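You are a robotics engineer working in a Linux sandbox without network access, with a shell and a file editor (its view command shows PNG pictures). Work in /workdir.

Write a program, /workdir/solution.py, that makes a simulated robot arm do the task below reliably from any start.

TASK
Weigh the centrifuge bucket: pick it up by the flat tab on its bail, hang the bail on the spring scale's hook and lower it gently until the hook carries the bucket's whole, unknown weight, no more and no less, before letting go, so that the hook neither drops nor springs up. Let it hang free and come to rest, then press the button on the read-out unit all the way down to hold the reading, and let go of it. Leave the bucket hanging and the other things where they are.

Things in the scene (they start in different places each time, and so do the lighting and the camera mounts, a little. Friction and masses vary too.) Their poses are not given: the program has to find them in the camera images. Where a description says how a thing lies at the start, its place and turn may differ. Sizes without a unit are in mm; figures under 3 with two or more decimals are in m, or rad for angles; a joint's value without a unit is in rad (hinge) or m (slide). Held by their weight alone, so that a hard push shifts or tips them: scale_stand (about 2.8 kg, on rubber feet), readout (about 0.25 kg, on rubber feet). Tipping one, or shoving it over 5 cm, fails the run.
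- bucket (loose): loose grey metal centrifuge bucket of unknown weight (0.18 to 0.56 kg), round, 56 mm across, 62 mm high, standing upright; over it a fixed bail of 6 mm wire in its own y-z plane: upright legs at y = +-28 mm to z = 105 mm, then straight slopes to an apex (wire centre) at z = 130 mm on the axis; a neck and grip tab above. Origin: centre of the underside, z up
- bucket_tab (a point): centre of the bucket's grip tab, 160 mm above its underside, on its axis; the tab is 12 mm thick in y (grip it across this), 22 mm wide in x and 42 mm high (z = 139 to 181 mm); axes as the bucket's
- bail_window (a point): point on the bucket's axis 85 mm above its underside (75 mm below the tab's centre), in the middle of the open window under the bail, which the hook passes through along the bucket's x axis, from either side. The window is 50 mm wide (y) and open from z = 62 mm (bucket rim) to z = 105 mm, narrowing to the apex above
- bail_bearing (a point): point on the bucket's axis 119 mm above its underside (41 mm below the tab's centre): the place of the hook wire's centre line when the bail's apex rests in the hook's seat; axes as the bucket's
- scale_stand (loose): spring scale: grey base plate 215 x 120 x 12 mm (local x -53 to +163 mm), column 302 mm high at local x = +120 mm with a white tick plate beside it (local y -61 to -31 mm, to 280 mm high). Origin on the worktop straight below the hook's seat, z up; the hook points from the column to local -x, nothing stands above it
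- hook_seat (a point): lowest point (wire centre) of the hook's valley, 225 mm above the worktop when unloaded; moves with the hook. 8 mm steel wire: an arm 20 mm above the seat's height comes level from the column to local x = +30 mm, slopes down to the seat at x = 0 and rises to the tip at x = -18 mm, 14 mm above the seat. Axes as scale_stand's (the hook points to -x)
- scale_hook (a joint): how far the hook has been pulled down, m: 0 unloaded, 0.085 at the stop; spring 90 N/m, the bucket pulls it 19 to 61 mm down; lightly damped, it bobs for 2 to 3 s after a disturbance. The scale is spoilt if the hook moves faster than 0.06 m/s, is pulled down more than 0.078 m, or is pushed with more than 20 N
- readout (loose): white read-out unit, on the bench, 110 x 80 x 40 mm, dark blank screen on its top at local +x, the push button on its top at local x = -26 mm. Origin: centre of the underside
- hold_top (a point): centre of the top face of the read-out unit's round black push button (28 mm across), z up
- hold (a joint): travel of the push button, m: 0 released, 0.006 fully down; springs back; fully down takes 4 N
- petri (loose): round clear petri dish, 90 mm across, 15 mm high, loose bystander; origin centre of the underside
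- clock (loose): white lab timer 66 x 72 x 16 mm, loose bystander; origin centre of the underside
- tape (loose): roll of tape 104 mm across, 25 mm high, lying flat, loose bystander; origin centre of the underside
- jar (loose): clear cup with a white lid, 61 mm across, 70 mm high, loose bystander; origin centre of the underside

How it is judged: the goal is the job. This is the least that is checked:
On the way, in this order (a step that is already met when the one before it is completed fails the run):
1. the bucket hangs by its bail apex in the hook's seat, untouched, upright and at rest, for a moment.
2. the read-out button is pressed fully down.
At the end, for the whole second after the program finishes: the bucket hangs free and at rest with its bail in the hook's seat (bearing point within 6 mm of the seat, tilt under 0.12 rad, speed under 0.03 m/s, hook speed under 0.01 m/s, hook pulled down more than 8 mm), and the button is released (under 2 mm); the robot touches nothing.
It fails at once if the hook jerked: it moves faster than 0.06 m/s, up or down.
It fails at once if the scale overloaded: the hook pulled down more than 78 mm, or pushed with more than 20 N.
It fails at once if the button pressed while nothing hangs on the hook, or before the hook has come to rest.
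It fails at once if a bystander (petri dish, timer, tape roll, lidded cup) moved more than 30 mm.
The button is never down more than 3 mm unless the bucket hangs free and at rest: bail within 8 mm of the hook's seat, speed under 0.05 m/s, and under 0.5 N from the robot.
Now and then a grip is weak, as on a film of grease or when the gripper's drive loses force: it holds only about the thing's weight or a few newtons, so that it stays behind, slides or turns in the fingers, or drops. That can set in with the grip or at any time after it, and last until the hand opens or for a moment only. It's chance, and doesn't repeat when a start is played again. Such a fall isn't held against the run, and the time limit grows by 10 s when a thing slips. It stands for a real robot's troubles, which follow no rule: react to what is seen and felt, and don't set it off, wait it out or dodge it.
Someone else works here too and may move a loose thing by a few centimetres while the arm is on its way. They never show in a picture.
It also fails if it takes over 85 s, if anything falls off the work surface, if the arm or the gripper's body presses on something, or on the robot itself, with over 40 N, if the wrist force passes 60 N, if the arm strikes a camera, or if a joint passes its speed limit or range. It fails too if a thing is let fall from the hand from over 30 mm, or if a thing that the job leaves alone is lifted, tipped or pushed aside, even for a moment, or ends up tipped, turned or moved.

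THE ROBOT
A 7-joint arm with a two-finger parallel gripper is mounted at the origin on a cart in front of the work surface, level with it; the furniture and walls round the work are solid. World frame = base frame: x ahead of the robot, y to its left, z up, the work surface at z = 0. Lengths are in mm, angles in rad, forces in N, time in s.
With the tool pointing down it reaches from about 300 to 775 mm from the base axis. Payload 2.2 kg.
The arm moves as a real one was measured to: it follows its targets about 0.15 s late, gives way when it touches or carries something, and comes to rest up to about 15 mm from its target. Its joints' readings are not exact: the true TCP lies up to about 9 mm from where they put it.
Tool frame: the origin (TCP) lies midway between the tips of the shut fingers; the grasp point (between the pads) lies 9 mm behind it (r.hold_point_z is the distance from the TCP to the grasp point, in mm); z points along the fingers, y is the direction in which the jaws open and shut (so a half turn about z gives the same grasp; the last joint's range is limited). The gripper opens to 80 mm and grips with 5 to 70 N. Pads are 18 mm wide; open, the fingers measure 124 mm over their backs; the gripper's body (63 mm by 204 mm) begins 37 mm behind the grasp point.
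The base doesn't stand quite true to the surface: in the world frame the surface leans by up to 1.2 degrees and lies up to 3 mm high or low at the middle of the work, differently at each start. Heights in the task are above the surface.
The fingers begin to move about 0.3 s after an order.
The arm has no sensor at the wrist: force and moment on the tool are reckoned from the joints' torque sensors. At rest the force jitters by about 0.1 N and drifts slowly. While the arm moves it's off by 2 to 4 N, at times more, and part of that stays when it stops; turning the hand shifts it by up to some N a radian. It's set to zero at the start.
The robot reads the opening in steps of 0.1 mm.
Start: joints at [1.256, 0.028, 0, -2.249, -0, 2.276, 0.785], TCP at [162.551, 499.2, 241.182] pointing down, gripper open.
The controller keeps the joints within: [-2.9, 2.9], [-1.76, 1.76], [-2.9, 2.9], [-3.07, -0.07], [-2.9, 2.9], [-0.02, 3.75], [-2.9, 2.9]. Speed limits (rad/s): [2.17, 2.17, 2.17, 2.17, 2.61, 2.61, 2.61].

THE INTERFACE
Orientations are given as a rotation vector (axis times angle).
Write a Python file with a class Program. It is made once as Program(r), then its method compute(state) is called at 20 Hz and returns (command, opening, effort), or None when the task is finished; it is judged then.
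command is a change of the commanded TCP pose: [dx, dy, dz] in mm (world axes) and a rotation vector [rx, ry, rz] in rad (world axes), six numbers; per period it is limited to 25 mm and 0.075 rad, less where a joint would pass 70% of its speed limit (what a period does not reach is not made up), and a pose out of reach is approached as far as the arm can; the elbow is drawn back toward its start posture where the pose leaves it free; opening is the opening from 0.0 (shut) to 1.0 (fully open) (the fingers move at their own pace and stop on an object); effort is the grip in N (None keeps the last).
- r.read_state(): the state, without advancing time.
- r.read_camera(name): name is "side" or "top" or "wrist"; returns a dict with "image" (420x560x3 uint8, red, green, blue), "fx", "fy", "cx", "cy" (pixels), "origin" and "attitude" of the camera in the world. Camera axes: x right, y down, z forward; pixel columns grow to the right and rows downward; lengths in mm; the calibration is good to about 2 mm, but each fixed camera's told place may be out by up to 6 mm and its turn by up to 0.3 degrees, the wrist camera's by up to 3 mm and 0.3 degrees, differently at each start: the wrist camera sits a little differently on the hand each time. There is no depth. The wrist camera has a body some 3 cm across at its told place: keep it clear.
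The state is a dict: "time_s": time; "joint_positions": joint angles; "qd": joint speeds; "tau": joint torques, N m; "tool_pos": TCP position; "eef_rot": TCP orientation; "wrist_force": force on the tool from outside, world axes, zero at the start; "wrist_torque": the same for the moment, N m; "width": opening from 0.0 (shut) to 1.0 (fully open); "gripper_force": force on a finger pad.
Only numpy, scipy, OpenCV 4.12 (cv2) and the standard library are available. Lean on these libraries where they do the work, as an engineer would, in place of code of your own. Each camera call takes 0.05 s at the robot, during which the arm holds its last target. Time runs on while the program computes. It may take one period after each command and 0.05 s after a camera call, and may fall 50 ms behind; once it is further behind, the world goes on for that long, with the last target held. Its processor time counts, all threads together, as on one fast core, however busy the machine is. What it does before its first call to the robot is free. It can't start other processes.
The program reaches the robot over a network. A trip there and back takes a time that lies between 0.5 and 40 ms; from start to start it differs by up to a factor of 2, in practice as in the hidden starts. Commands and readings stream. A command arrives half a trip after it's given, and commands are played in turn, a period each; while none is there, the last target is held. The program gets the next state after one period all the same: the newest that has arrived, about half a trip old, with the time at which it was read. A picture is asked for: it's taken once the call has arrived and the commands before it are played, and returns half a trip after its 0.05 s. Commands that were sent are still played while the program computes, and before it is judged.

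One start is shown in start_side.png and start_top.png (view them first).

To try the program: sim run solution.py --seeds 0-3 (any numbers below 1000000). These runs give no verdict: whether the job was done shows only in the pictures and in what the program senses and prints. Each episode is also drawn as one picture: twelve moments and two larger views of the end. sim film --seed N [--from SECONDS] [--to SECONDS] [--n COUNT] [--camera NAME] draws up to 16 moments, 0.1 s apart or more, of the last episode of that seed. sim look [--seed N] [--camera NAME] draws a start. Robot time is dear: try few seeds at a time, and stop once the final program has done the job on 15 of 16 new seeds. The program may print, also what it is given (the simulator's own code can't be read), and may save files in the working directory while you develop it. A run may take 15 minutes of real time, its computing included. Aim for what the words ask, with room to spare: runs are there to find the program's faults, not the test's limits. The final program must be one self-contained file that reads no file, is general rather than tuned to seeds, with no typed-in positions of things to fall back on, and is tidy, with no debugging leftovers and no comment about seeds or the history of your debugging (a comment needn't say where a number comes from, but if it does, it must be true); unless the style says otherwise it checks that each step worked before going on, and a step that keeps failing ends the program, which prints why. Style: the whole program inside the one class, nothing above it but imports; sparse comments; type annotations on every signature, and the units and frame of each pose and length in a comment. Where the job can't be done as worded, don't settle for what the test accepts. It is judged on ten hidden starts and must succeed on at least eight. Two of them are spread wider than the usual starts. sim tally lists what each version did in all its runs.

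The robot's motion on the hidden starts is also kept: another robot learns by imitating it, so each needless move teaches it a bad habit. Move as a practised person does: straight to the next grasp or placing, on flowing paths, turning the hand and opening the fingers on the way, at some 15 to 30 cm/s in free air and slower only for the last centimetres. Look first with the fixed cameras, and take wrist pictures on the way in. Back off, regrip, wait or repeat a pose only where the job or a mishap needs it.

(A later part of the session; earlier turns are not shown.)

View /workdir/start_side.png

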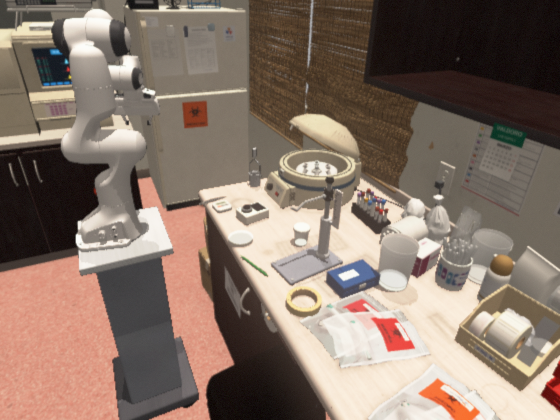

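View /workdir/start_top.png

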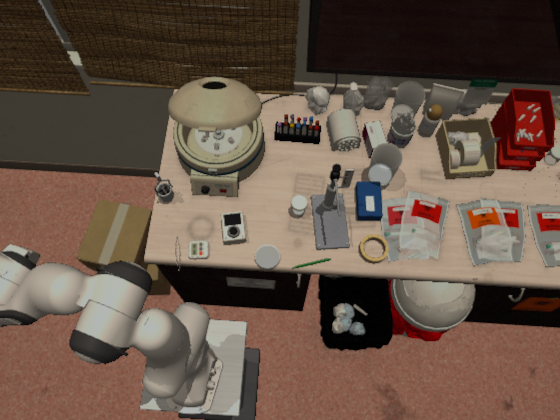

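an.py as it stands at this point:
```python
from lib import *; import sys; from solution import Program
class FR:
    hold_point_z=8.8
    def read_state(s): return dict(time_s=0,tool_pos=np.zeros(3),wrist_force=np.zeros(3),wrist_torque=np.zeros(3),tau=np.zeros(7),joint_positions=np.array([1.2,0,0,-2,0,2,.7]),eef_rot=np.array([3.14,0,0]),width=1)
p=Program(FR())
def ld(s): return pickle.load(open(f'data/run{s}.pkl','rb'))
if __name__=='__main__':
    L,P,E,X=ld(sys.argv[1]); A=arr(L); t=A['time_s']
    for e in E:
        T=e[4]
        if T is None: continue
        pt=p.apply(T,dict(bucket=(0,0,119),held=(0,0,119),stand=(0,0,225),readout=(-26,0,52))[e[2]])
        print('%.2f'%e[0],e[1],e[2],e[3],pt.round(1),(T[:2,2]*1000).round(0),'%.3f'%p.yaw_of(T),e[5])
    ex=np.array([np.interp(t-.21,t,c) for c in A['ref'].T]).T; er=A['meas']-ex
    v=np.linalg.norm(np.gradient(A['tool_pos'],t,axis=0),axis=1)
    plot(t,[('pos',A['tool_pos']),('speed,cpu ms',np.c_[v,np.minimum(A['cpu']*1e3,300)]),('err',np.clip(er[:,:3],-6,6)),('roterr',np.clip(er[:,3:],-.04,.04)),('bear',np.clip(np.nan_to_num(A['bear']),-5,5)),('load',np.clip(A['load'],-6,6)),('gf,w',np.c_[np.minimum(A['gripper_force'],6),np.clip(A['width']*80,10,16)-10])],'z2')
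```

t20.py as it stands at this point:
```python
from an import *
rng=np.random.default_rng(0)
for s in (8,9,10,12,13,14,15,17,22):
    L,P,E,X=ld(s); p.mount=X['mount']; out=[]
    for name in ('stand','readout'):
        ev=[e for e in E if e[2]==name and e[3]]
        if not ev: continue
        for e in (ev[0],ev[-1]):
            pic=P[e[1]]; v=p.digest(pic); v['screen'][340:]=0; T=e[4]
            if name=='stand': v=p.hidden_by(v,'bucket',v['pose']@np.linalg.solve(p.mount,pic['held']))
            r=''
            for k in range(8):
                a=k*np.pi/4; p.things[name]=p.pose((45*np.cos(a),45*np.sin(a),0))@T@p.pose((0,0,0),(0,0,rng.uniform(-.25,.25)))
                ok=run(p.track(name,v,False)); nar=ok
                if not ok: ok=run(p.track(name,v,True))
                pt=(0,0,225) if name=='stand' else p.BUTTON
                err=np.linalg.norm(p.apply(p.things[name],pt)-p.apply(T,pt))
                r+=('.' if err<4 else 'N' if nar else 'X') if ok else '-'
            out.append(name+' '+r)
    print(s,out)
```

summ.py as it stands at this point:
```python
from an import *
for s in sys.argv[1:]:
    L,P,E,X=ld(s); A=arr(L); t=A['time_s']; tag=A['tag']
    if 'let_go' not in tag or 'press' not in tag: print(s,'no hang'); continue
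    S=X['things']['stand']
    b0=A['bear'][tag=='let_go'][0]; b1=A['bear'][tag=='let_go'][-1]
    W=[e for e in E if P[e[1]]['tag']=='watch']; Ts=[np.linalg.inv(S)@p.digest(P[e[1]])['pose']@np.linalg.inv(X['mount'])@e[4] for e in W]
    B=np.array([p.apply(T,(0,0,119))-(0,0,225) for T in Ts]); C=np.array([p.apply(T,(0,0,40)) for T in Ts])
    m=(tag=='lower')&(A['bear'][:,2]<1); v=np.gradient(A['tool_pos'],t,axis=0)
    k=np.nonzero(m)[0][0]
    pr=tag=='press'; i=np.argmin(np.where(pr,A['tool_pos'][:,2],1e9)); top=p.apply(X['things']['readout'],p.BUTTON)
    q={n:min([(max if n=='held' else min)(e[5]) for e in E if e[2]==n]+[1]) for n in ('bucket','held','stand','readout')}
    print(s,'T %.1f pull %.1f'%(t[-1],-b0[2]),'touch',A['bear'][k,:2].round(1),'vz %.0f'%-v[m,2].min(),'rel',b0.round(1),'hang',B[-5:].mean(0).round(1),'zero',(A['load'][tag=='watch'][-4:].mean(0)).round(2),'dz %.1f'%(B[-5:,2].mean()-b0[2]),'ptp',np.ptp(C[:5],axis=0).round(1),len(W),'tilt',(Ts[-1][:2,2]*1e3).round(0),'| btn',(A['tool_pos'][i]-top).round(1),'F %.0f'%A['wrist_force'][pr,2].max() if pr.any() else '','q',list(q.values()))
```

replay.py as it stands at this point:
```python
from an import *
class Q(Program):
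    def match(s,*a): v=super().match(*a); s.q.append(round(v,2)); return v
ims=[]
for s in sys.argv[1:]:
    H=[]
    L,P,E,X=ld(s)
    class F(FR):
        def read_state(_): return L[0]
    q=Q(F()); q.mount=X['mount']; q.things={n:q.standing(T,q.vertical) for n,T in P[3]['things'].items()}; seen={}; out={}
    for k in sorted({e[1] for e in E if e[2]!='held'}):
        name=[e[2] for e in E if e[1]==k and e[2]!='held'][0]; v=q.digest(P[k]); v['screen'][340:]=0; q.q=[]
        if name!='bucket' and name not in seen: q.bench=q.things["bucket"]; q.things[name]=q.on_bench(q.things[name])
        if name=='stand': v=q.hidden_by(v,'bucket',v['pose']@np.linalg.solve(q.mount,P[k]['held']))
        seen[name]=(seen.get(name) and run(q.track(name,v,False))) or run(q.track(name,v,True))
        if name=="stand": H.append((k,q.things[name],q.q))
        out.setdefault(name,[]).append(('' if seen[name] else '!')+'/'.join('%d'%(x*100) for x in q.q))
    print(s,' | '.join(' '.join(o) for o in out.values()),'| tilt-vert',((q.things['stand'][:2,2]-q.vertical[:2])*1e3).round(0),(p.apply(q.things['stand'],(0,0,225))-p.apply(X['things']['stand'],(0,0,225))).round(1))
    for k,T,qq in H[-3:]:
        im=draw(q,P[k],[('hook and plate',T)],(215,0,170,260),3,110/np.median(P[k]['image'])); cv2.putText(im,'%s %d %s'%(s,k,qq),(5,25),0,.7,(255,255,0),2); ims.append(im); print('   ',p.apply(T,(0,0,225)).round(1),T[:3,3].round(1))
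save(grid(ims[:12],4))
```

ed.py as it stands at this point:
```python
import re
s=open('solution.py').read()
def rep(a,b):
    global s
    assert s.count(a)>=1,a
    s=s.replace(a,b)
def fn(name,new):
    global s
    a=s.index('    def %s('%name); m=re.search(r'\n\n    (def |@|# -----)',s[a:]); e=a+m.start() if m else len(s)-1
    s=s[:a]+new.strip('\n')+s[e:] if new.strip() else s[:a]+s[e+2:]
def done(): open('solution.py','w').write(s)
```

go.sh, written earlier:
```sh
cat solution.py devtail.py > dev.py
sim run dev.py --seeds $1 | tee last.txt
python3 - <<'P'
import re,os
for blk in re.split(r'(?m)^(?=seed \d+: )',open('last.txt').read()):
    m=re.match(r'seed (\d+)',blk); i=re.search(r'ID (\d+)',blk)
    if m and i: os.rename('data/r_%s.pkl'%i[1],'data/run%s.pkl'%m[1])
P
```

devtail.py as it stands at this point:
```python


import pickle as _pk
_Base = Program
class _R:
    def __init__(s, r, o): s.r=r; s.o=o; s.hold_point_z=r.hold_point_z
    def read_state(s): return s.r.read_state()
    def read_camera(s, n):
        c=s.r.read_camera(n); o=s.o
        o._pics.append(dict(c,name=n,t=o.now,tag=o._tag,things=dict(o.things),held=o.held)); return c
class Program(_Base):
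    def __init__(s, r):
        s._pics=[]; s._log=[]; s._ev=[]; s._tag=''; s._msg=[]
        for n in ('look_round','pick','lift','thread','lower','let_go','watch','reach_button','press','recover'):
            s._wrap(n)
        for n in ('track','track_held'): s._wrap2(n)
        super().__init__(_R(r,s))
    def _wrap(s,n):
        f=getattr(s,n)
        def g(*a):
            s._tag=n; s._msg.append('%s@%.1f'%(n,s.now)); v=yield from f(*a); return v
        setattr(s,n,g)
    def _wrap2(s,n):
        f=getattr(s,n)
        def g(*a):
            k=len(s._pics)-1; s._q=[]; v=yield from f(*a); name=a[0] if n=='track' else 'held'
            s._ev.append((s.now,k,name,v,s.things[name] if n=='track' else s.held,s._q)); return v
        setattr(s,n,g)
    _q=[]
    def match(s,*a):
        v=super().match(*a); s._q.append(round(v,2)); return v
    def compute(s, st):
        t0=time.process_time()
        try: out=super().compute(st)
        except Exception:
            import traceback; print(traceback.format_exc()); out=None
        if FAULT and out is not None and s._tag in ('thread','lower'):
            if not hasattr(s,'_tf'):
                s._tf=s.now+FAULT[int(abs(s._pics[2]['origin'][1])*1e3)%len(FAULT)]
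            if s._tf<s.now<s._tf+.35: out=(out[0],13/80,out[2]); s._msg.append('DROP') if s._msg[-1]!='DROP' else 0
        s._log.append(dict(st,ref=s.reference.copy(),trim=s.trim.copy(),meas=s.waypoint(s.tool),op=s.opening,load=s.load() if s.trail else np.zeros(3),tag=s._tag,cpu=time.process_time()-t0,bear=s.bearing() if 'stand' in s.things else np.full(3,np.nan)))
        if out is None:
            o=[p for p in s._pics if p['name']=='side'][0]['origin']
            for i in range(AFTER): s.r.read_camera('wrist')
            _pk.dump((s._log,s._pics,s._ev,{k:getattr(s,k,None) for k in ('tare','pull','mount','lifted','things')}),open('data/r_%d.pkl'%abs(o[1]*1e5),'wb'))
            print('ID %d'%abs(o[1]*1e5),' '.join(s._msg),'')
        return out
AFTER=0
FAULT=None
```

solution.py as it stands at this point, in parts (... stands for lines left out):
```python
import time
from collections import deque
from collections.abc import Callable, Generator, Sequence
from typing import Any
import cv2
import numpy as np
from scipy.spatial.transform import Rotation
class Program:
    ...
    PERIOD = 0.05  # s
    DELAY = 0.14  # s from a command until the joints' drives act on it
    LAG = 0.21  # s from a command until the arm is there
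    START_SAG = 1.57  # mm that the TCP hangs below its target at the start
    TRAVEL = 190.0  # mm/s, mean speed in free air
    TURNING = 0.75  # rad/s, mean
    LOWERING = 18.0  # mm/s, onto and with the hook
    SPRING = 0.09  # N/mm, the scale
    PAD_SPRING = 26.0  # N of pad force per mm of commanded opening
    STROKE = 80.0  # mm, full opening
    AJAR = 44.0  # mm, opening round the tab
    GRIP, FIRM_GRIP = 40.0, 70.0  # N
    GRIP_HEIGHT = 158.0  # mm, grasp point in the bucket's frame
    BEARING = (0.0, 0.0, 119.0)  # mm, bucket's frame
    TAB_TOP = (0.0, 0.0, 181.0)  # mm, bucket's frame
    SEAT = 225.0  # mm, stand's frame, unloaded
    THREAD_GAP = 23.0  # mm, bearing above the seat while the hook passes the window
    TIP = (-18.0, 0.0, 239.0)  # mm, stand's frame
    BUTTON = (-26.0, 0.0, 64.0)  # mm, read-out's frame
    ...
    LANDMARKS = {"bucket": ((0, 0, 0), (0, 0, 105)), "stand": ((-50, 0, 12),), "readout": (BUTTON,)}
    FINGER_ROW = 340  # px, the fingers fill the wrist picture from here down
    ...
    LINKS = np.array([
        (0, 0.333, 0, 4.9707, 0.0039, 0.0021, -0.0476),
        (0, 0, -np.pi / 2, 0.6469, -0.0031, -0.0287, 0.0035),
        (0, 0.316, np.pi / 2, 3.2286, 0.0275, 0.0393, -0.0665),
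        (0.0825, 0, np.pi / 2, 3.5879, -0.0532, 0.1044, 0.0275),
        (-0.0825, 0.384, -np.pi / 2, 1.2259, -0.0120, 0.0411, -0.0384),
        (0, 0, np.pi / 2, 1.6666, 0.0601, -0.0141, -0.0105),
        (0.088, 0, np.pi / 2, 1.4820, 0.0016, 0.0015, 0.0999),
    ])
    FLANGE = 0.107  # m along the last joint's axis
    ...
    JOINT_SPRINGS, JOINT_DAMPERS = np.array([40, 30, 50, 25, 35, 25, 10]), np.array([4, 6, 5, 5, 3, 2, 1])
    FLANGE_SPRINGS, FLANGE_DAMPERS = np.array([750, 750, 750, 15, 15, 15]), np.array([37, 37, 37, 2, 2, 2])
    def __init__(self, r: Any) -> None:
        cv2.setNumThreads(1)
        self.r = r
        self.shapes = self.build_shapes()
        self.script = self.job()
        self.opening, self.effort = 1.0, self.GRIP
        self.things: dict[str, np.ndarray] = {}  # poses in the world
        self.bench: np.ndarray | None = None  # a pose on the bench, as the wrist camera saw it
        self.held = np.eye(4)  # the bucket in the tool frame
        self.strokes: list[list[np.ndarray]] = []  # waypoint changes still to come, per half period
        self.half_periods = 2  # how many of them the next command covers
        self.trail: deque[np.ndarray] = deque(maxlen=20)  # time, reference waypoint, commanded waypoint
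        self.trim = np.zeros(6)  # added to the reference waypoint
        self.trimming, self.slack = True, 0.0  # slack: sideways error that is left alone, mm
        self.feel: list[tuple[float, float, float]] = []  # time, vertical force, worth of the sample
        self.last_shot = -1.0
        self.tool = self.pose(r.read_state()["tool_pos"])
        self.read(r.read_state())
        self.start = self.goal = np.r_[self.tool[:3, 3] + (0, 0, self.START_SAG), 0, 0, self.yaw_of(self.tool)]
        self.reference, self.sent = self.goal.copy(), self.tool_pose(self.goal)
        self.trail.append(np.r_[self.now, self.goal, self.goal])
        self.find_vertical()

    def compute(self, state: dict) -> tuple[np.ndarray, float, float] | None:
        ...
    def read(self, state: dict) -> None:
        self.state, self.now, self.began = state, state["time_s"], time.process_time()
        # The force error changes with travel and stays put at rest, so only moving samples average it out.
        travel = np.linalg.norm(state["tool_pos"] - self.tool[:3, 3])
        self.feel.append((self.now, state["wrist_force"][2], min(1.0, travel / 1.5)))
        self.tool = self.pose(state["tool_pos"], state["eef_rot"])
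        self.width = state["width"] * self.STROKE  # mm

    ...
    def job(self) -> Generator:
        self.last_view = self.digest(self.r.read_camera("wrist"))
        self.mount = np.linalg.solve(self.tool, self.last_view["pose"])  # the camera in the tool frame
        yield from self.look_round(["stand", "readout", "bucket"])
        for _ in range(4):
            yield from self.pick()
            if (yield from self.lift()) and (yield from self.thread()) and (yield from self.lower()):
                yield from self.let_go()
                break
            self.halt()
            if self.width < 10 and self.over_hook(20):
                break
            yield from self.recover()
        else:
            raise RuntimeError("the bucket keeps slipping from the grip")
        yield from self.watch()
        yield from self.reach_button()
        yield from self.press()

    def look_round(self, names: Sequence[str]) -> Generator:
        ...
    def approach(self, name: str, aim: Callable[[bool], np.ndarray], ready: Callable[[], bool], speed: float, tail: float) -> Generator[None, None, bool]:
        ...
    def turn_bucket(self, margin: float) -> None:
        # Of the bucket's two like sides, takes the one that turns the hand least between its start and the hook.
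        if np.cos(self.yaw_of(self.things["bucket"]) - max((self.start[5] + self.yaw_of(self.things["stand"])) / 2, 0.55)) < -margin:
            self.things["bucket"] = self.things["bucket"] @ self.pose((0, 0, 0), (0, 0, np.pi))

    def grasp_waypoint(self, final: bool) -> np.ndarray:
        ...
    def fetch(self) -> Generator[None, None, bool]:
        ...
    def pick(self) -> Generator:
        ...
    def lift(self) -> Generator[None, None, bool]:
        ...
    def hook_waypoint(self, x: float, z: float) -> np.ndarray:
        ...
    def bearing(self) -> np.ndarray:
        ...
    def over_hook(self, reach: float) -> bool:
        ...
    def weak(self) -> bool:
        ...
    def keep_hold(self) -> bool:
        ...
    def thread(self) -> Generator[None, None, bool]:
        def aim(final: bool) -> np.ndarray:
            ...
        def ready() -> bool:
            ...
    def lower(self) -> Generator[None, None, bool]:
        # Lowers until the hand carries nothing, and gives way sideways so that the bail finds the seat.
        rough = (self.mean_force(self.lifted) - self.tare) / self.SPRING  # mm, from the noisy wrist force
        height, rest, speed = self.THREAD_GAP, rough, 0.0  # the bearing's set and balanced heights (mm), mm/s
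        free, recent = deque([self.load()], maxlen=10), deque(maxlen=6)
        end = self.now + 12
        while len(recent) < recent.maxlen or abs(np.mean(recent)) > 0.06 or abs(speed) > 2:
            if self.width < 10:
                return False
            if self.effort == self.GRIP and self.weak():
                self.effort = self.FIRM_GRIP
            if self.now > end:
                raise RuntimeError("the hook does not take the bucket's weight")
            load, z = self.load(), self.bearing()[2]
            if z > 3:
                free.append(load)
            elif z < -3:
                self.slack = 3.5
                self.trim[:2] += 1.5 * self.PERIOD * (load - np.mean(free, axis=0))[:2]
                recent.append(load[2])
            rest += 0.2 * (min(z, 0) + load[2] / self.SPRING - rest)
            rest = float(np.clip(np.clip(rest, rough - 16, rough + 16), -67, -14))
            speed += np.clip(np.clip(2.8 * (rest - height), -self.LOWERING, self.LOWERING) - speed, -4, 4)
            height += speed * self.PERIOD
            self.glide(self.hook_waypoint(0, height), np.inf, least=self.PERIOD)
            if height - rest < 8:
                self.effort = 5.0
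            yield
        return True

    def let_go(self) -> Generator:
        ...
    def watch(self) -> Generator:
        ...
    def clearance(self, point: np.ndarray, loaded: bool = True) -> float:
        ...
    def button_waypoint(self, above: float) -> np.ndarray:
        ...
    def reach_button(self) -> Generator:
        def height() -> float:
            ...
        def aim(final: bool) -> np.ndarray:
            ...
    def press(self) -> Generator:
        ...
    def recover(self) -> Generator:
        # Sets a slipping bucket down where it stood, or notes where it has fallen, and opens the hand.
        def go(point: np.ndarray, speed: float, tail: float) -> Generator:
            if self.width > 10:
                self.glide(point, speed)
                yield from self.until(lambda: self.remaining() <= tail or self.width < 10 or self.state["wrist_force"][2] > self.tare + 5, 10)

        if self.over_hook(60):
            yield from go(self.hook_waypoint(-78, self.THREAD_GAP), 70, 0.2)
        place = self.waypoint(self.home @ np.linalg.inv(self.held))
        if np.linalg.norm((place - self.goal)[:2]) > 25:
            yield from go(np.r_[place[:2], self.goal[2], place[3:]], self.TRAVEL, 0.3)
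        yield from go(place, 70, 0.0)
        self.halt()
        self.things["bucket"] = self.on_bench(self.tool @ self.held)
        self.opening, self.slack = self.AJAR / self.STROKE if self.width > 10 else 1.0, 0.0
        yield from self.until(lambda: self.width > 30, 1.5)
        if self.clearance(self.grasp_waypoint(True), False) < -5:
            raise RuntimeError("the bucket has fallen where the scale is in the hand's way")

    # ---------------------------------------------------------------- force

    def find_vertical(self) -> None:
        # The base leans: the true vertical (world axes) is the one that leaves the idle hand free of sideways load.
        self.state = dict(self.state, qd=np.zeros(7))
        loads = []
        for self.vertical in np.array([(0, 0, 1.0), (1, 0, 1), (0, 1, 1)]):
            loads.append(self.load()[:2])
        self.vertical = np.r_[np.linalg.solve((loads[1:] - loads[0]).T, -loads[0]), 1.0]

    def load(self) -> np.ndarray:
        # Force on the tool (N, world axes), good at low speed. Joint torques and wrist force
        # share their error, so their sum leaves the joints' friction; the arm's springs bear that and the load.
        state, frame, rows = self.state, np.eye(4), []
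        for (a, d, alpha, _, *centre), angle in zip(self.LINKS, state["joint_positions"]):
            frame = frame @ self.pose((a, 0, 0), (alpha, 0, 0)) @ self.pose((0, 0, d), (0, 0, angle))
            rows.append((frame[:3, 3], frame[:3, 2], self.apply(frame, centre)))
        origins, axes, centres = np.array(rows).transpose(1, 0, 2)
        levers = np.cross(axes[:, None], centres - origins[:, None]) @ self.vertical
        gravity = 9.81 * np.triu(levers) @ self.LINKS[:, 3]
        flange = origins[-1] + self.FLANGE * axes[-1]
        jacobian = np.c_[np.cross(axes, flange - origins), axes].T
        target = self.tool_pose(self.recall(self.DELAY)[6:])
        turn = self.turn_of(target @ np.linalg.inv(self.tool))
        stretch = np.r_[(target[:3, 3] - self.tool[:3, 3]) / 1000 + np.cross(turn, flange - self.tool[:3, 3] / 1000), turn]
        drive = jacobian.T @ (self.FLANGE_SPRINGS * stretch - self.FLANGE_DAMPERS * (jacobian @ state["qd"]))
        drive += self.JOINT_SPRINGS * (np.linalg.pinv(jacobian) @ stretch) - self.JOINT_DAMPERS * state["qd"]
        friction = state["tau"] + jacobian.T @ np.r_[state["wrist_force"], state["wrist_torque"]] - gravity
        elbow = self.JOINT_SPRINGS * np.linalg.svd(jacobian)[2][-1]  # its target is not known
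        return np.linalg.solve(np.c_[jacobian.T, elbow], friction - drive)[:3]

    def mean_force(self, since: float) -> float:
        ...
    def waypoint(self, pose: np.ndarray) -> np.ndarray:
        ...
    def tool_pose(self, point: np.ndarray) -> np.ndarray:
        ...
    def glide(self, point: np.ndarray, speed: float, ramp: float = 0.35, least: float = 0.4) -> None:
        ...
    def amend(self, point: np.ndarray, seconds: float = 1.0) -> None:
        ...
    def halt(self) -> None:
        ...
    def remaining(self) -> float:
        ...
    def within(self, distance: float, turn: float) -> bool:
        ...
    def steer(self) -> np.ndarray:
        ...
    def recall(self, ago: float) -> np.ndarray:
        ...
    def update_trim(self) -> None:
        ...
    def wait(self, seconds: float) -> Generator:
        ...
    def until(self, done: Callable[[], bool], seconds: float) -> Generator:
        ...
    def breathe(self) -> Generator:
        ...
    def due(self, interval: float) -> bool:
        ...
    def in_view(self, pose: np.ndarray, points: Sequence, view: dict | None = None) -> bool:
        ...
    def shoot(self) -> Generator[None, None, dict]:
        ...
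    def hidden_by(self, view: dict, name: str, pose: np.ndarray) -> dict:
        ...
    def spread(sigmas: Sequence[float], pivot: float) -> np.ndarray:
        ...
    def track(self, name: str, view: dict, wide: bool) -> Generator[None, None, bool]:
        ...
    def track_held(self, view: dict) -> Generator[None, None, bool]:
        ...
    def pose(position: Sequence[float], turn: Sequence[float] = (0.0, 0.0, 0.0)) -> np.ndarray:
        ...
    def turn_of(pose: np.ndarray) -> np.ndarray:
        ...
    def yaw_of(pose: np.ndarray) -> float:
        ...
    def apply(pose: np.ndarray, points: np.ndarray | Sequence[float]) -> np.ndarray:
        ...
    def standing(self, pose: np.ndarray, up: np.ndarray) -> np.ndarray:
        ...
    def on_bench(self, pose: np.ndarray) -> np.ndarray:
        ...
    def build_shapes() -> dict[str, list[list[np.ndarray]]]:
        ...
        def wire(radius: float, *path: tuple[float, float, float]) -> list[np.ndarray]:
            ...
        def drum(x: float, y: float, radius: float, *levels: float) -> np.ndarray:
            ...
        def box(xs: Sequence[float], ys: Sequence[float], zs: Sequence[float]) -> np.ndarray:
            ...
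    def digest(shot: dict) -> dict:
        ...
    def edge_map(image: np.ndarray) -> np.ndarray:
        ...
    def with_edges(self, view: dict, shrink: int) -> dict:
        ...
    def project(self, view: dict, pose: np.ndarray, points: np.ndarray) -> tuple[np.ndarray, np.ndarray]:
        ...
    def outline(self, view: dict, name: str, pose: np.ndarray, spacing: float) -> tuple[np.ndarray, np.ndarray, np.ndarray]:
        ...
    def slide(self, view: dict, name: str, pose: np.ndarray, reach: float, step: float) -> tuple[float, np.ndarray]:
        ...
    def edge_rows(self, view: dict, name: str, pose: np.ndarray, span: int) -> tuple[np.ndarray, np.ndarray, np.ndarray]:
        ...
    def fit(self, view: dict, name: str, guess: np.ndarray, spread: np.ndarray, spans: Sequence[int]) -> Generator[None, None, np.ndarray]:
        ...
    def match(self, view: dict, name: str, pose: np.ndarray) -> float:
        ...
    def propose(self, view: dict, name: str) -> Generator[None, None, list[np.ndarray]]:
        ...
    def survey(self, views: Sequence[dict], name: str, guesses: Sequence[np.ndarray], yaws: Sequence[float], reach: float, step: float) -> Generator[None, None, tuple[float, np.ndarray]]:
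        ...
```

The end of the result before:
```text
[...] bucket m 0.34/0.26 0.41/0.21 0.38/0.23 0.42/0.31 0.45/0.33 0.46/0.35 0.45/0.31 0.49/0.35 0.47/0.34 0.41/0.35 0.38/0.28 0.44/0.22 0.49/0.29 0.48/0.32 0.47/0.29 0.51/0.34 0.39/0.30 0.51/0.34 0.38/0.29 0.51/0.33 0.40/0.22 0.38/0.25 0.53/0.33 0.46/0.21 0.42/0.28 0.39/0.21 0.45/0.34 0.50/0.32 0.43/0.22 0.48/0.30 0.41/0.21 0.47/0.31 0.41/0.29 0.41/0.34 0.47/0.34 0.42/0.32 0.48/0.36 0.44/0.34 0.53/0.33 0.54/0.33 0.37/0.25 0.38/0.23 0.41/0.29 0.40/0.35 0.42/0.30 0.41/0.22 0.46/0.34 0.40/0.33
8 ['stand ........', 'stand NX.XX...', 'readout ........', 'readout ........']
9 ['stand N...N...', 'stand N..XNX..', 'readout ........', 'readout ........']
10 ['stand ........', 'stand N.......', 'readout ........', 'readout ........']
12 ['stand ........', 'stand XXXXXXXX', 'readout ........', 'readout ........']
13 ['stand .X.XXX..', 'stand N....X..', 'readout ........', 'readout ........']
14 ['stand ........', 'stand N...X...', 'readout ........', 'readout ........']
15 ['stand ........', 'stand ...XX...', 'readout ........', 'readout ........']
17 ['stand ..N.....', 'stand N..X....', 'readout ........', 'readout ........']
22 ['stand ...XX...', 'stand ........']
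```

```bash
cd /workdir && cat > t20.py <<'E'
from an import *
rng=np.random.default_rng(0)
for s in (8,9,10,12,13,14,15,17,22):
    L,P,E,X=ld(s); p.mount=X['mount']; name='stand'
    ks=sorted({e[1] for e in E if e[2]==name}); ev=[e for e in E if e[2]==name and e[3]]; T=ev[-1][4]
    for first in (0,2):
      out=[]
      for k in range(8):
        a=k*np.pi/4; p.things[name]=p.pose((40*np.cos(a),40*np.sin(a),0))@T@p.pose((0,0,0),(0,0,rng.uniform(-.25,.25))); seen=first>0; r=[]
        for i in ks[first:]:
            pic=P[i]; v=p.digest(pic); v['screen'][340:]=0
            v=p.hidden_by(v,'bucket',v['pose']@np.linalg.solve(p.mount,pic['held']))
            if not (seen and run(p.track(name,v,False))): seen=run(p.track(name,v,True))
            r.append('%.0f'%np.linalg.norm(p.apply(p.things[name],(0,0,225))-p.apply(T,(0,0,225))) if seen else '-')
        out.append(','.join(r))
      print(s,first,' | '.join(out))
E
python3 t20.py
```

```text
8 0 4,2,1,1,0,2 | 4,2,1,1,0,2 | 4,2,1,1,0,0 | 4,2,1,1,0,0 | 4,2,1,1,0,2 | 4,2,1,1,0,2 | 4,2,1,1,0,2 | 4,2,1,1,0,2
8 2 38,42,38,36 | 1,1,0,0 | 1,1,0,2 | 1,1,0,0 | 1,1,0,0 | 1,1,0,2 | 1,1,0,2 | 1,1,0,2
9 0 4,3,2,0 | 4,3,2,0 | 4,3,2,0 | 4,3,2,0 | 24,3,2,0 | 4,3,2,0 | 4,3,2,0 | 4,3,2,0
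9 2 2,0 | 1,0 | 2,0 | 2,0 | 1,0 | 2,0 | 2,0 | 2,0
10 0 1,1,1,0 | 1,1,1,0 | 1,1,1,0 | 1,1,1,0 | 1,1,1,0 | 1,1,1,0 | 1,1,1,0 | 1,1,1,0
10 2 31,0 | 1,0 | 1,0 | 1,0 | 1,0 | 1,0 | 1,0 | 1,0
12 0 2,4,3,4,4 | 2,4,3,4,4 | 2,4,3,4,4 | 2,4,3,4,4 | 2,4,3,4,4 | 2,4,3,4,4 | 2,4,3,4,4 | 2,4,3,4,4
12 2 3,4,4 | 3,4,4 | 3,4,4 | 3,4,4 | 3,4,4 | 3,4,4 | 3,4,4 | 3,4,4
13 0 5,3,2,1,0 | 5,3,2,1,0 | 5,3,2,1,0 | 31,3,2,1,0 | 10,3,2,1,0 | 31,3,2,1,0 | 1,3,2,1,0 | 5,3,2,1,0
13 2 2,1,0 | 2,1,0 | 2,1,0 | 2,1,0 | 2,1,0 | 2,1,0 | 2,1,0 | 2,1,0
14 0 2,3,1,1,0 | 2,3,1,1,0 | 2,3,1,1,0 | 2,3,1,1,0 | 2,3,1,1,0 | 2,3,1,1,0 | 2,3,1,1,0 | 4,3,1,1,0
14 2 1,1,0 | 1,1,0 | 1,1,0 | 1,1,0 | -,1,0 | 1,1,0 | 1,1,0 | 1,1,0
15 0 4,3,2,1,1 | 5,3,2,1,1 | 4,3,2,1,0 | 4,3,2,1,1 | 4,3,2,1,1 | 4,3,3,1,0 | 7,5,2,1,1 | 4,3,2,1,1
15 2 2,1,0 | 1,1,0 | 2,1,1 | 2,1,1 | 1,1,0 | 3,1,0 | 1,1,0 | 1,1,0
17 0 0,1,2,0 | 0,1,2,0 | 0,1,2,0 | 0,1,2,0 | 0,1,2,0 | 0,1,2,0 | 0,1,2,0 | 0,1,2,0
17 2 2,0 | 2,0 | 2,0 | 2,0 | 2,0 | 2,0 | 2,0 | 2,0
22 0 4,4,1,0 | 4,4,1,0 | 4,4,1,0 | 17,12,3,0 | 4,4,1,0 | 4,4,1,0 | 4,4,1,0 | 5,4,1,0
22 2 1,0 | 1,0 | 1,0 | 1,0 | 1,0 | 1,0 | 1,0 | 1,0
```

```bash
cd /workdir && python3 an.py 12 | grep -E "stand"; python3 summ.py 12; python3 replay.py 12
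```

```text
8.68 13 stand True [ 568.4 -263.5  225.4] [-2.  2.] -0.525 [0.96]
8.95 14 stand True [ 571.1 -257.4  233.2] [-1. 16.] -0.519 [0.84]
9.32 15 stand True [ 569.8 -257.8  232.5] [-8. 19.] -0.516 [0.71]
9.69 16 stand True [ 570.5 -258.   232.2] [-5. 18.] -0.520 [0.85]
10.11 17 stand True [ 570.2 -257.3  232.4] [-8. 21.] -0.513 [0.76]
12 T 24.7 pull 46.6 touch [-2.3  0.7] vz 21 rel [ -3.1   1.7 -46.6] hang [ -3.    1.8 -46. ] zero [-0.44  0.25  0.  ] dz 0.6 ptp [0.3 0.1 0.4] 5 tilt [-15.  -3.] | btn [ 0.2 -0.2 -8.7] F 12 q [0.85, 0.84, 0.71, 0.7]
12 !94 92 96 95 | 95 93/81 96/84 99/92 93/95 | 92 95 98 97 95 | tilt-vert [-17.  23.] [-5.   2.2 -2.2]
    [ 566.7 -256.3  230.3] [ 571.5 -262.2    5.4]
    [ 566.2 -256.1  230.3] [ 571.4 -262.1    5.4]
    [ 565.2 -255.   230.2] [ 571.6 -262.     5.4]
```

```bash
cd /workdir && awk 'length>128{print NR": "length": "$0}' solution.py; python3 -m pyflakes solution.py 2>&1 | head; which black ruff
```

```text
138: 154:     def approach(self, name: str, aim: Callable[[bool], np.ndarray], ready: Callable[[], bool], speed: float, tail: float) -> Generator[None, None, bool]:
145: 161:             near = self.in_view(self.things[name], self.LANDMARKS[name]) and self.within(260 if name == "readout" or final else 130, 0.7) or not self.remaining()
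176: 133:         if np.cos(self.yaw_of(self.things["bucket"]) - max((self.start[5] + self.yaw_of(self.things["stand"])) / 2, 0.55)) < -margin:
385: 142:                 yield from self.until(lambda: self.remaining() <= tail or self.width < 10 or self.state["wrist_force"][2] > self.tare + 5, 10)
568: 141:         found = yield from self.fit(view, shape, guess, self.spread((5, 5, 0.08 if name == "stand" else 4, 0.008, 0.008, 0.1), 0), (8, 5, 3))
581: 143:             guesses = [self.pose((0, 0, drop), (0, pitch, 0)) @ self.held for drop in range(-12, 25, 4) for pitch in np.linspace(-0.2, 0.2, 5)]
706: 133:                 rows.append(np.c_[share * part[ring[i]] + (1 - share) * part[after[i]], sides[i, ::-1] * (1, -1) / lengths[i, None]])
750: 139:     def fit(self, view: dict, name: str, guess: np.ndarray, spread: np.ndarray, spans: Sequence[int]) -> Generator[None, None, np.ndarray]:
804: 187:     def survey(self, views: Sequence[dict], name: str, guesses: Sequence[np.ndarray], yaws: Sequence[float], reach: float, step: float) -> Generator[None, None, tuple[float, np.ndarray]]:
which: no black in (/usr/local/sbin:/usr/local/bin:/usr/sbin:/usr/bin:/sbin:/bin)
which: no ruff in (/usr/local/sbin:/usr/local/bin:/usr/sbin:/usr/bin:/sbin:/bin)
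```

```bash
cd /workdir && cp solution.py sol_bak.py && cat > e2.py <<'E'
from ed import *
rep('''        self.things: dict[str, np.ndarray] = {}  # poses in the world
''','''        self.things: dict[str, np.ndarray] = {}  # poses in the world
        self.home = np.eye(4)  # the bucket's pose in the world when it was grasped
''')
rep('''        self.last_shot = -1.0
''','''        self.tare, self.lifted = 0.0, 0.0  # vertical force with the hand empty (N); time of lift-off (s)
        self.mount = np.eye(4)  # the wrist camera in the tool frame
        self.last_view: dict = {}
        self.last_shot = -1.0  # s
''')
rep('''self.mount = np.linalg.solve(self.tool, self.last_view["pose"])  # the camera in the tool frame''','''self.mount = np.linalg.solve(self.tool, self.last_view["pose"])''')
rep('''        self.tool = self.pose(r.read_state()["tool_pos"])
        self.read(r.read_state())
''','''        self.state = r.read_state()
        self.now, self.began, self.width = 0.0, 0.0, self.STROKE  # robot time, processor time (s); opening (mm)
        self.tool = self.pose(self.state["tool_pos"])  # the TCP in the world
        self.read(self.state)
''')
rep("        self.find_vertical()\n","        self.vertical = self.find_vertical()\n")
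rep("self.state[\"width\"] * self.STROKE  # mm" if False else 'self.width = state["width"] * self.STROKE  # mm','self.width = state["width"] * self.STROKE')
fn('find_vertical','''
    def find_vertical(self) -> np.ndarray:
        # The base leans: the true vertical (world axes) is the one that leaves the idle hand free of sideways load.
        self.state = dict(self.state, qd=np.zeros(7))
        upright, *leaning = (self.load(up)[:2] for up in np.array([(0, 0, 1.0), (1, 0, 1), (0, 1, 1)]))
        return np.r_[np.linalg.solve((leaning - upright).T, -upright), 1.0]
''')
rep("def load(self) -> np.ndarray:","def load(self, up: np.ndarray) -> np.ndarray:")
rep("centres - origins[:, None]) @ self.vertical","centres - origins[:, None]) @ up")
rep("self.load()","self.load(self.vertical)")
rep('''    def approach(self, name: str, aim: Callable[[bool], np.ndarray], ready: Callable[[], bool], speed: float, tail: float) -> Generator[None, None, bool]:
        # Heads for aim(False), correcting it from wrist pictures, and once ready() runs on to aim(True) at `speed` mm/s.
        # Returns `tail` s before the end of that stroke, or False if the bucket slips on the way to the stand.
''','''    def approach(
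        self, name: str, aim: Callable[[bool], np.ndarray], ready: Callable[[], bool], speed: float, tail: float
    ) -> Generator[None, None, bool]:
        # Heads for aim(False), correcting it from wrist pictures, and once ready() runs on to aim(True) at `speed` mm/s.
        # Returns `tail` s before the end of that stroke, or False if the bucket is not found or slips on the way.
''')
rep('''            near = self.in_view(self.things[name], self.LANDMARKS[name]) and self.within(260 if name == "readout" or final else 130, 0.7) or not self.remaining()
''','''            close = self.within(260 if name == "readout" or final else 130, 0.7)
            near = (close and self.in_view(self.things[name], self.LANDMARKS[name])) or not self.remaining()
''')
rep('''        # Of the bucket's two like sides, takes the one that turns the hand least between its start and the hook.
        if np.cos(self.yaw_of(self.things["bucket"]) - max((self.start[5] + self.yaw_of(self.things["stand"])) / 2, 0.55)) < -margin:
''','''        # Of the bucket's two like sides, takes the one that turns the hand least between its start and the hook
        # and keeps the last joint off its limit.
        handiest = max((self.start[5] + self.yaw_of(self.things["stand"])) / 2, 0.55)  # rad, world yaw
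        if np.cos(self.yaw_of(self.things["bucket"]) - handiest) < -margin:
''')
rep('''        def go(point: np.ndarray, speed: float, tail: float) -> Generator:
            if self.width > 10:
                self.glide(point, speed)
                yield from self.until(lambda: self.remaining() <= tail or self.width < 10 or self.state["wrist_force"][2] > self.tare + 5, 10)
''','''        def unloaded() -> bool:
            return self.width < 10 or self.state["wrist_force"][2] > self.tare + 5

        def go(point: np.ndarray, speed: float, tail: float) -> Generator:
            if self.width > 10:
                self.glide(point, speed)
                yield from self.until(lambda: self.remaining() <= tail or unloaded(), 10)
''')
rep('''        found = yield from self.fit(view, shape, guess, self.spread((5, 5, 0.08 if name == "stand" else 4, 0.008, 0.008, 0.1), 0), (8, 5, 3))
''','''        spread = self.spread((5, 5, 0.08 if name == "stand" else 4, 0.008, 0.008, 0.1), 0)
        found = yield from self.fit(view, shape, guess, spread, (8, 5, 3))
''')
rep('''            guesses = [self.pose((0, 0, drop), (0, pitch, 0)) @ self.held for drop in range(-12, 25, 4) for pitch in np.linspace(-0.2, 0.2, 5)]
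''','''            pitches = np.linspace(-0.2, 0.2, 5)
            guesses = [self.pose((0, 0, drop), (0, pitch, 0)) @ self.held for drop in range(-12, 25, 4) for pitch in pitches]
''')
rep('''                rows.append(np.c_[share * part[ring[i]] + (1 - share) * part[after[i]], sides[i, ::-1] * (1, -1) / lengths[i, None]])
''','''                points = share * part[ring[i]] + (1 - share) * part[after[i]]
                rows.append(np.c_[points, sides[i, ::-1] * (1, -1) / lengths[i, None]])
''')
rep('''    def fit(self, view: dict, name: str, guess: np.ndarray, spread: np.ndarray, spans: Sequence[int]) -> Generator[None, None, np.ndarray]:
''','''    def fit(
        self, view: dict, name: str, guess: np.ndarray, spread: np.ndarray, spans: Sequence[int]
    ) -> Generator[None, None, np.ndarray]:
''')
rep('''    def survey(self, views: Sequence[dict], name: str, guesses: Sequence[np.ndarray], yaws: Sequence[float], reach: float, step: float) -> Generator[None, None, tuple[float, np.ndarray]]:
''','''    def survey(
        self, views: Sequence[dict], name: str, guesses: Sequence[np.ndarray], yaws: Sequence[float], reach: float, step: float
    ) -> Generator[None, None, tuple[float, np.ndarray]]:
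''')
done()
E
python3 e2.py; sed -i 's/load=s.load()/load=s.load(s.vertical)/' devtail.py; python3 -c "import an" && bash go.sh 100-103; python3 summ.py 100 101 102 103
```

```text
seed 100: ran (25.3 s, 0.53 s of it while the program computed)
  peaks (forces smoothed over 0.04 s; joint_speed as a share of its limit): {'wrist_N': 15.35, 'joint_speed': 0.45}
  printed:
    ID 128092886 look_round@0.0 pick@0.0 lift@6.2 thread@7.0 lower@10.9 let_go@15.4 watch@17.9 reach_button@18.5 press@21.2 
seed 101: ran (25.77 s, 0.45 s of it while the program computed)
  peaks (forces smoothed over 0.04 s; joint_speed as a share of its limit): {'wrist_N': 10.78, 'joint_speed': 0.39}
  printed:
    ID 128623677 look_round@0.0 pick@0.0 lift@5.9 thread@6.8 lower@10.7 let_go@15.7 watch@18.6 reach_button@19.2 press@21.6 
seed 102: ran (23.64 s, 0.42 s of it while the program computed)
  peaks (forces smoothed over 0.04 s; joint_speed as a share of its limit): {'wrist_N': 11.25, 'joint_speed': 0.41}; upsets: ['bucket was moved 26 mm at 2.8 s']
  printed:
    ID 131136807 look_round@0.0 pick@0.0 lift@5.5 thread@6.3 lower@10.5 let_go@14.2 watch@17.1 reach_button@17.7 press@19.8 
seed 103: ran (25.37 s, 0.47 s of it while the program computed)
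  peaks (forces smoothed over 0.04 s; joint_speed as a share of its limit): {'wrist_N': 16.24, 'joint_speed': 0.41}; upsets: ['bucket was moved 18 mm at 3.8 s']
  printed:
    ID 128330071 look_round@0.0 pick@0.0 lift@7.1 thread@7.9 lower@11.4 let_go@15.0 watch@17.7 reach_button@18.3 press@21.2 
seed 100 drawn, picture: /workdir/pics/film_83_100.png
seed 101 drawn, picture: /workdir/pics/film_83_101.png
seed 102 drawn, picture: /workdir/pics/film_83_102.png
seed 103 drawn, picture: /workdir/pics/film_83_103.png
4 run
100 T 24.0 pull 43.8 touch [-1.2  0.5] vz 21 rel [ -0.8   2.7 -43.8] hang [ -0.7   2.7 -45.4] zero [-0.57  0.3   0.11] dz -1.6 ptp [0.4 0.3 1.1] 5 tilt [ 5. -1.] | btn [-1.1 -0.2 -4. ] F 18 q [0.62, 0.86, 0.66, 0.7]
101 T 24.4 pull 45.5 touch [-0.5  1.4] vz 21 rel [  0.9   2.4 -45.5] hang [  0.9   2.2 -45.7] zero [-0.42  0.14 -0.07] dz -0.2 ptp [0.  0.1 0.1] 5 tilt [-1. -0.] | btn [ 1.8 -1.2 -6.6] F 10 q [0.92, 0.9, 0.75, 0.95]
102 T 22.3 pull 21.1 touch [-0.6  1.7] vz 20 rel [  0.9   2.4 -21.1] hang [  0.9   2.3 -21.3] zero [-0.48  0.24 -0.05] dz -0.2 ptp [0.5 0.4 0. ] 5 tilt [6. 1.] | btn [ 2.6 -0.7 -3.3] F 12 q [0.94, 0.9, 0.68, 0.92]
103 T 24.1 pull 25.3 touch [-0.9  2.2] vz 18 rel [  0.2   1.9 -25.3] hang [  0.4   1.9 -25.5] zero [-0.43  0.17 -0.04] dz -0.2 ptp [0.4 0.3 0. ] 5 tilt [ 4. -1.] | btn [ 1.5 -0.3 -6.9] F 14 q [0.91, 0.9, 0.92, 0.83]
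```

View /workdir/pics/film_83_100.png

```bash
cd /workdir && python3 an.py 100
```

View /workdir/pics/z2.png

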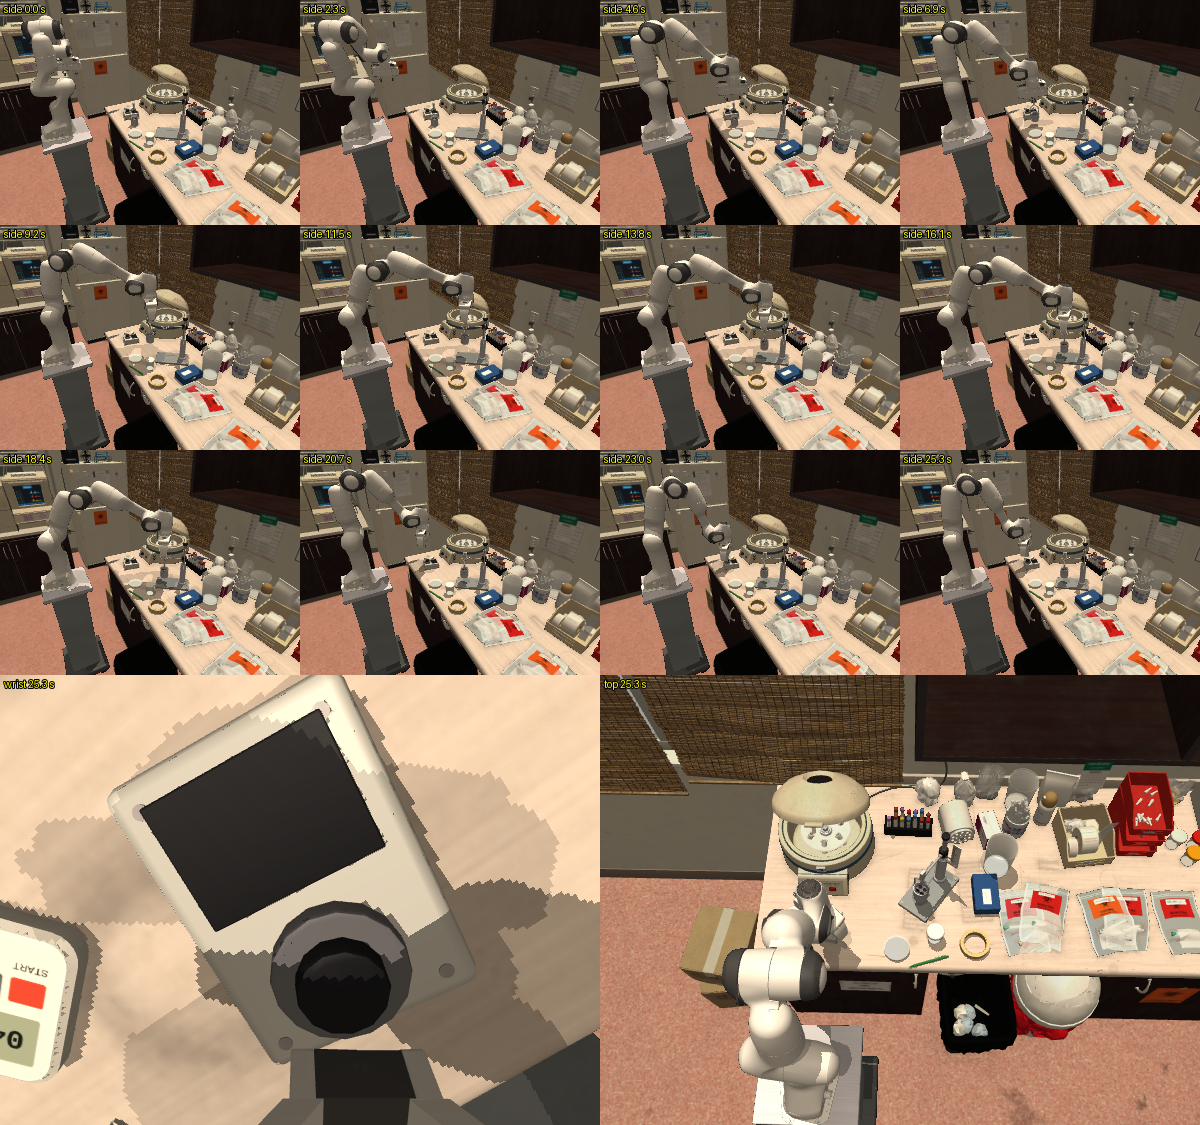

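```text
4.05 3 bucket True [ 460.9 -164.4  116.5] [ 7. -1.] 1.354 [0.62]
4.27 4 bucket True [ 459.9 -159.9  119.5] [ 4. 11.] 1.331 [0.75]
4.64 5 bucket True [ 459.7 -156.9  122.1] [ 7. 16.] 1.313 [0.92]
5.01 6 bucket True [ 460.1 -155.8  122. ] [ 8. 17.] 1.310 [0.94]
6.33 7 held True [-0.3 -1.3 26.4] [ 4. -1.] 0.003 [0.96]
6.64 8 held True [-0.3 -1.3 26.3] [3. 0.] 0.004 [0.96]
6.97 9 held True [-0.3 -1.3 26.4] [2. 0.] 0.007 [0.95]
7.63 10 held True [-0.4 -1.2 26.5] [1. 0.] 0.006 [0.95]
8.30 11 held True [-0.2 -1.3 26.1] [ 4. -1.] 0.002 [0.94]
8.72 12 held True [-0.2 -1.2 26.3] [3. 0.] 0.002 [0.95]
8.82 12 stand True [ 590.  -354.3  226.2] [ 8. 14.] -0.660 [0.77]
9.09 13 held True [-0.3 -1.2 26.4] [ 3. -0.] 0.003 [0.96]
9.09 13 stand True [ 587.3 -351.   226.2] [ 9. 16.] -0.653 [0.87]
9.46 14 held True [-0.6 -1.1 26.8] [ 0. -0.] 0.005 [0.94]
9.51 14 stand True [ 589.1 -351.8  226.2] [13.  8.] -0.661 [0.66, 0.92]
9.82 15 held True [-0.6 -1.1 26.8] [1. 0.] 0.004 [0.96]
9.88 15 stand True [ 588.4 -347.1  226.2] [ 8. 24.] -0.651 [0.88, 0.86]
10.20 16 held True [-0.6 -1.1 26.9] [ 0. -1.] 0.004 [0.95]
10.25 16 stand True [ 588.4 -347.2  226.2] [ 4. 26.] -0.651 [0.78, 0.86]
10.87 17 held True [-0.6 -1.1 26.8] [ 0. -1.] 0.005 [0.93]
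17.98 18 held True [-0.5 -1.3 27.6] [7. 4.] 0.001 [0.86]
18.10 19 held True [-0.6 -1.3 28.7] [10.  3.] 0.000 [0.88]
18.23 20 held True [-0.5 -1.3 28.4] [10.  1.] -0.000 [0.86]
18.34 21 held True [-0.5 -1.4 27.9] [6. 0.] -0.000 [0.88]
18.46 22 held True [-0.6 -1.4 28. ] [6. 0.] 0.000 [0.88]
20.12 23 readout True [458.2 -19.6  47.2] [-1. 21.] -0.190 [0.73]
20.40 24 readout True [458.6 -18.5  44.8] [13. 17.] -0.179 [0.7]
20.77 25 readout True [460.2 -19.3  48.7] [ 3. 15.] -0.174 [0.87]
21.13 26 readout True [461.3 -19.9  51.1] [-14.  14.] -0.176 [0.8]
```

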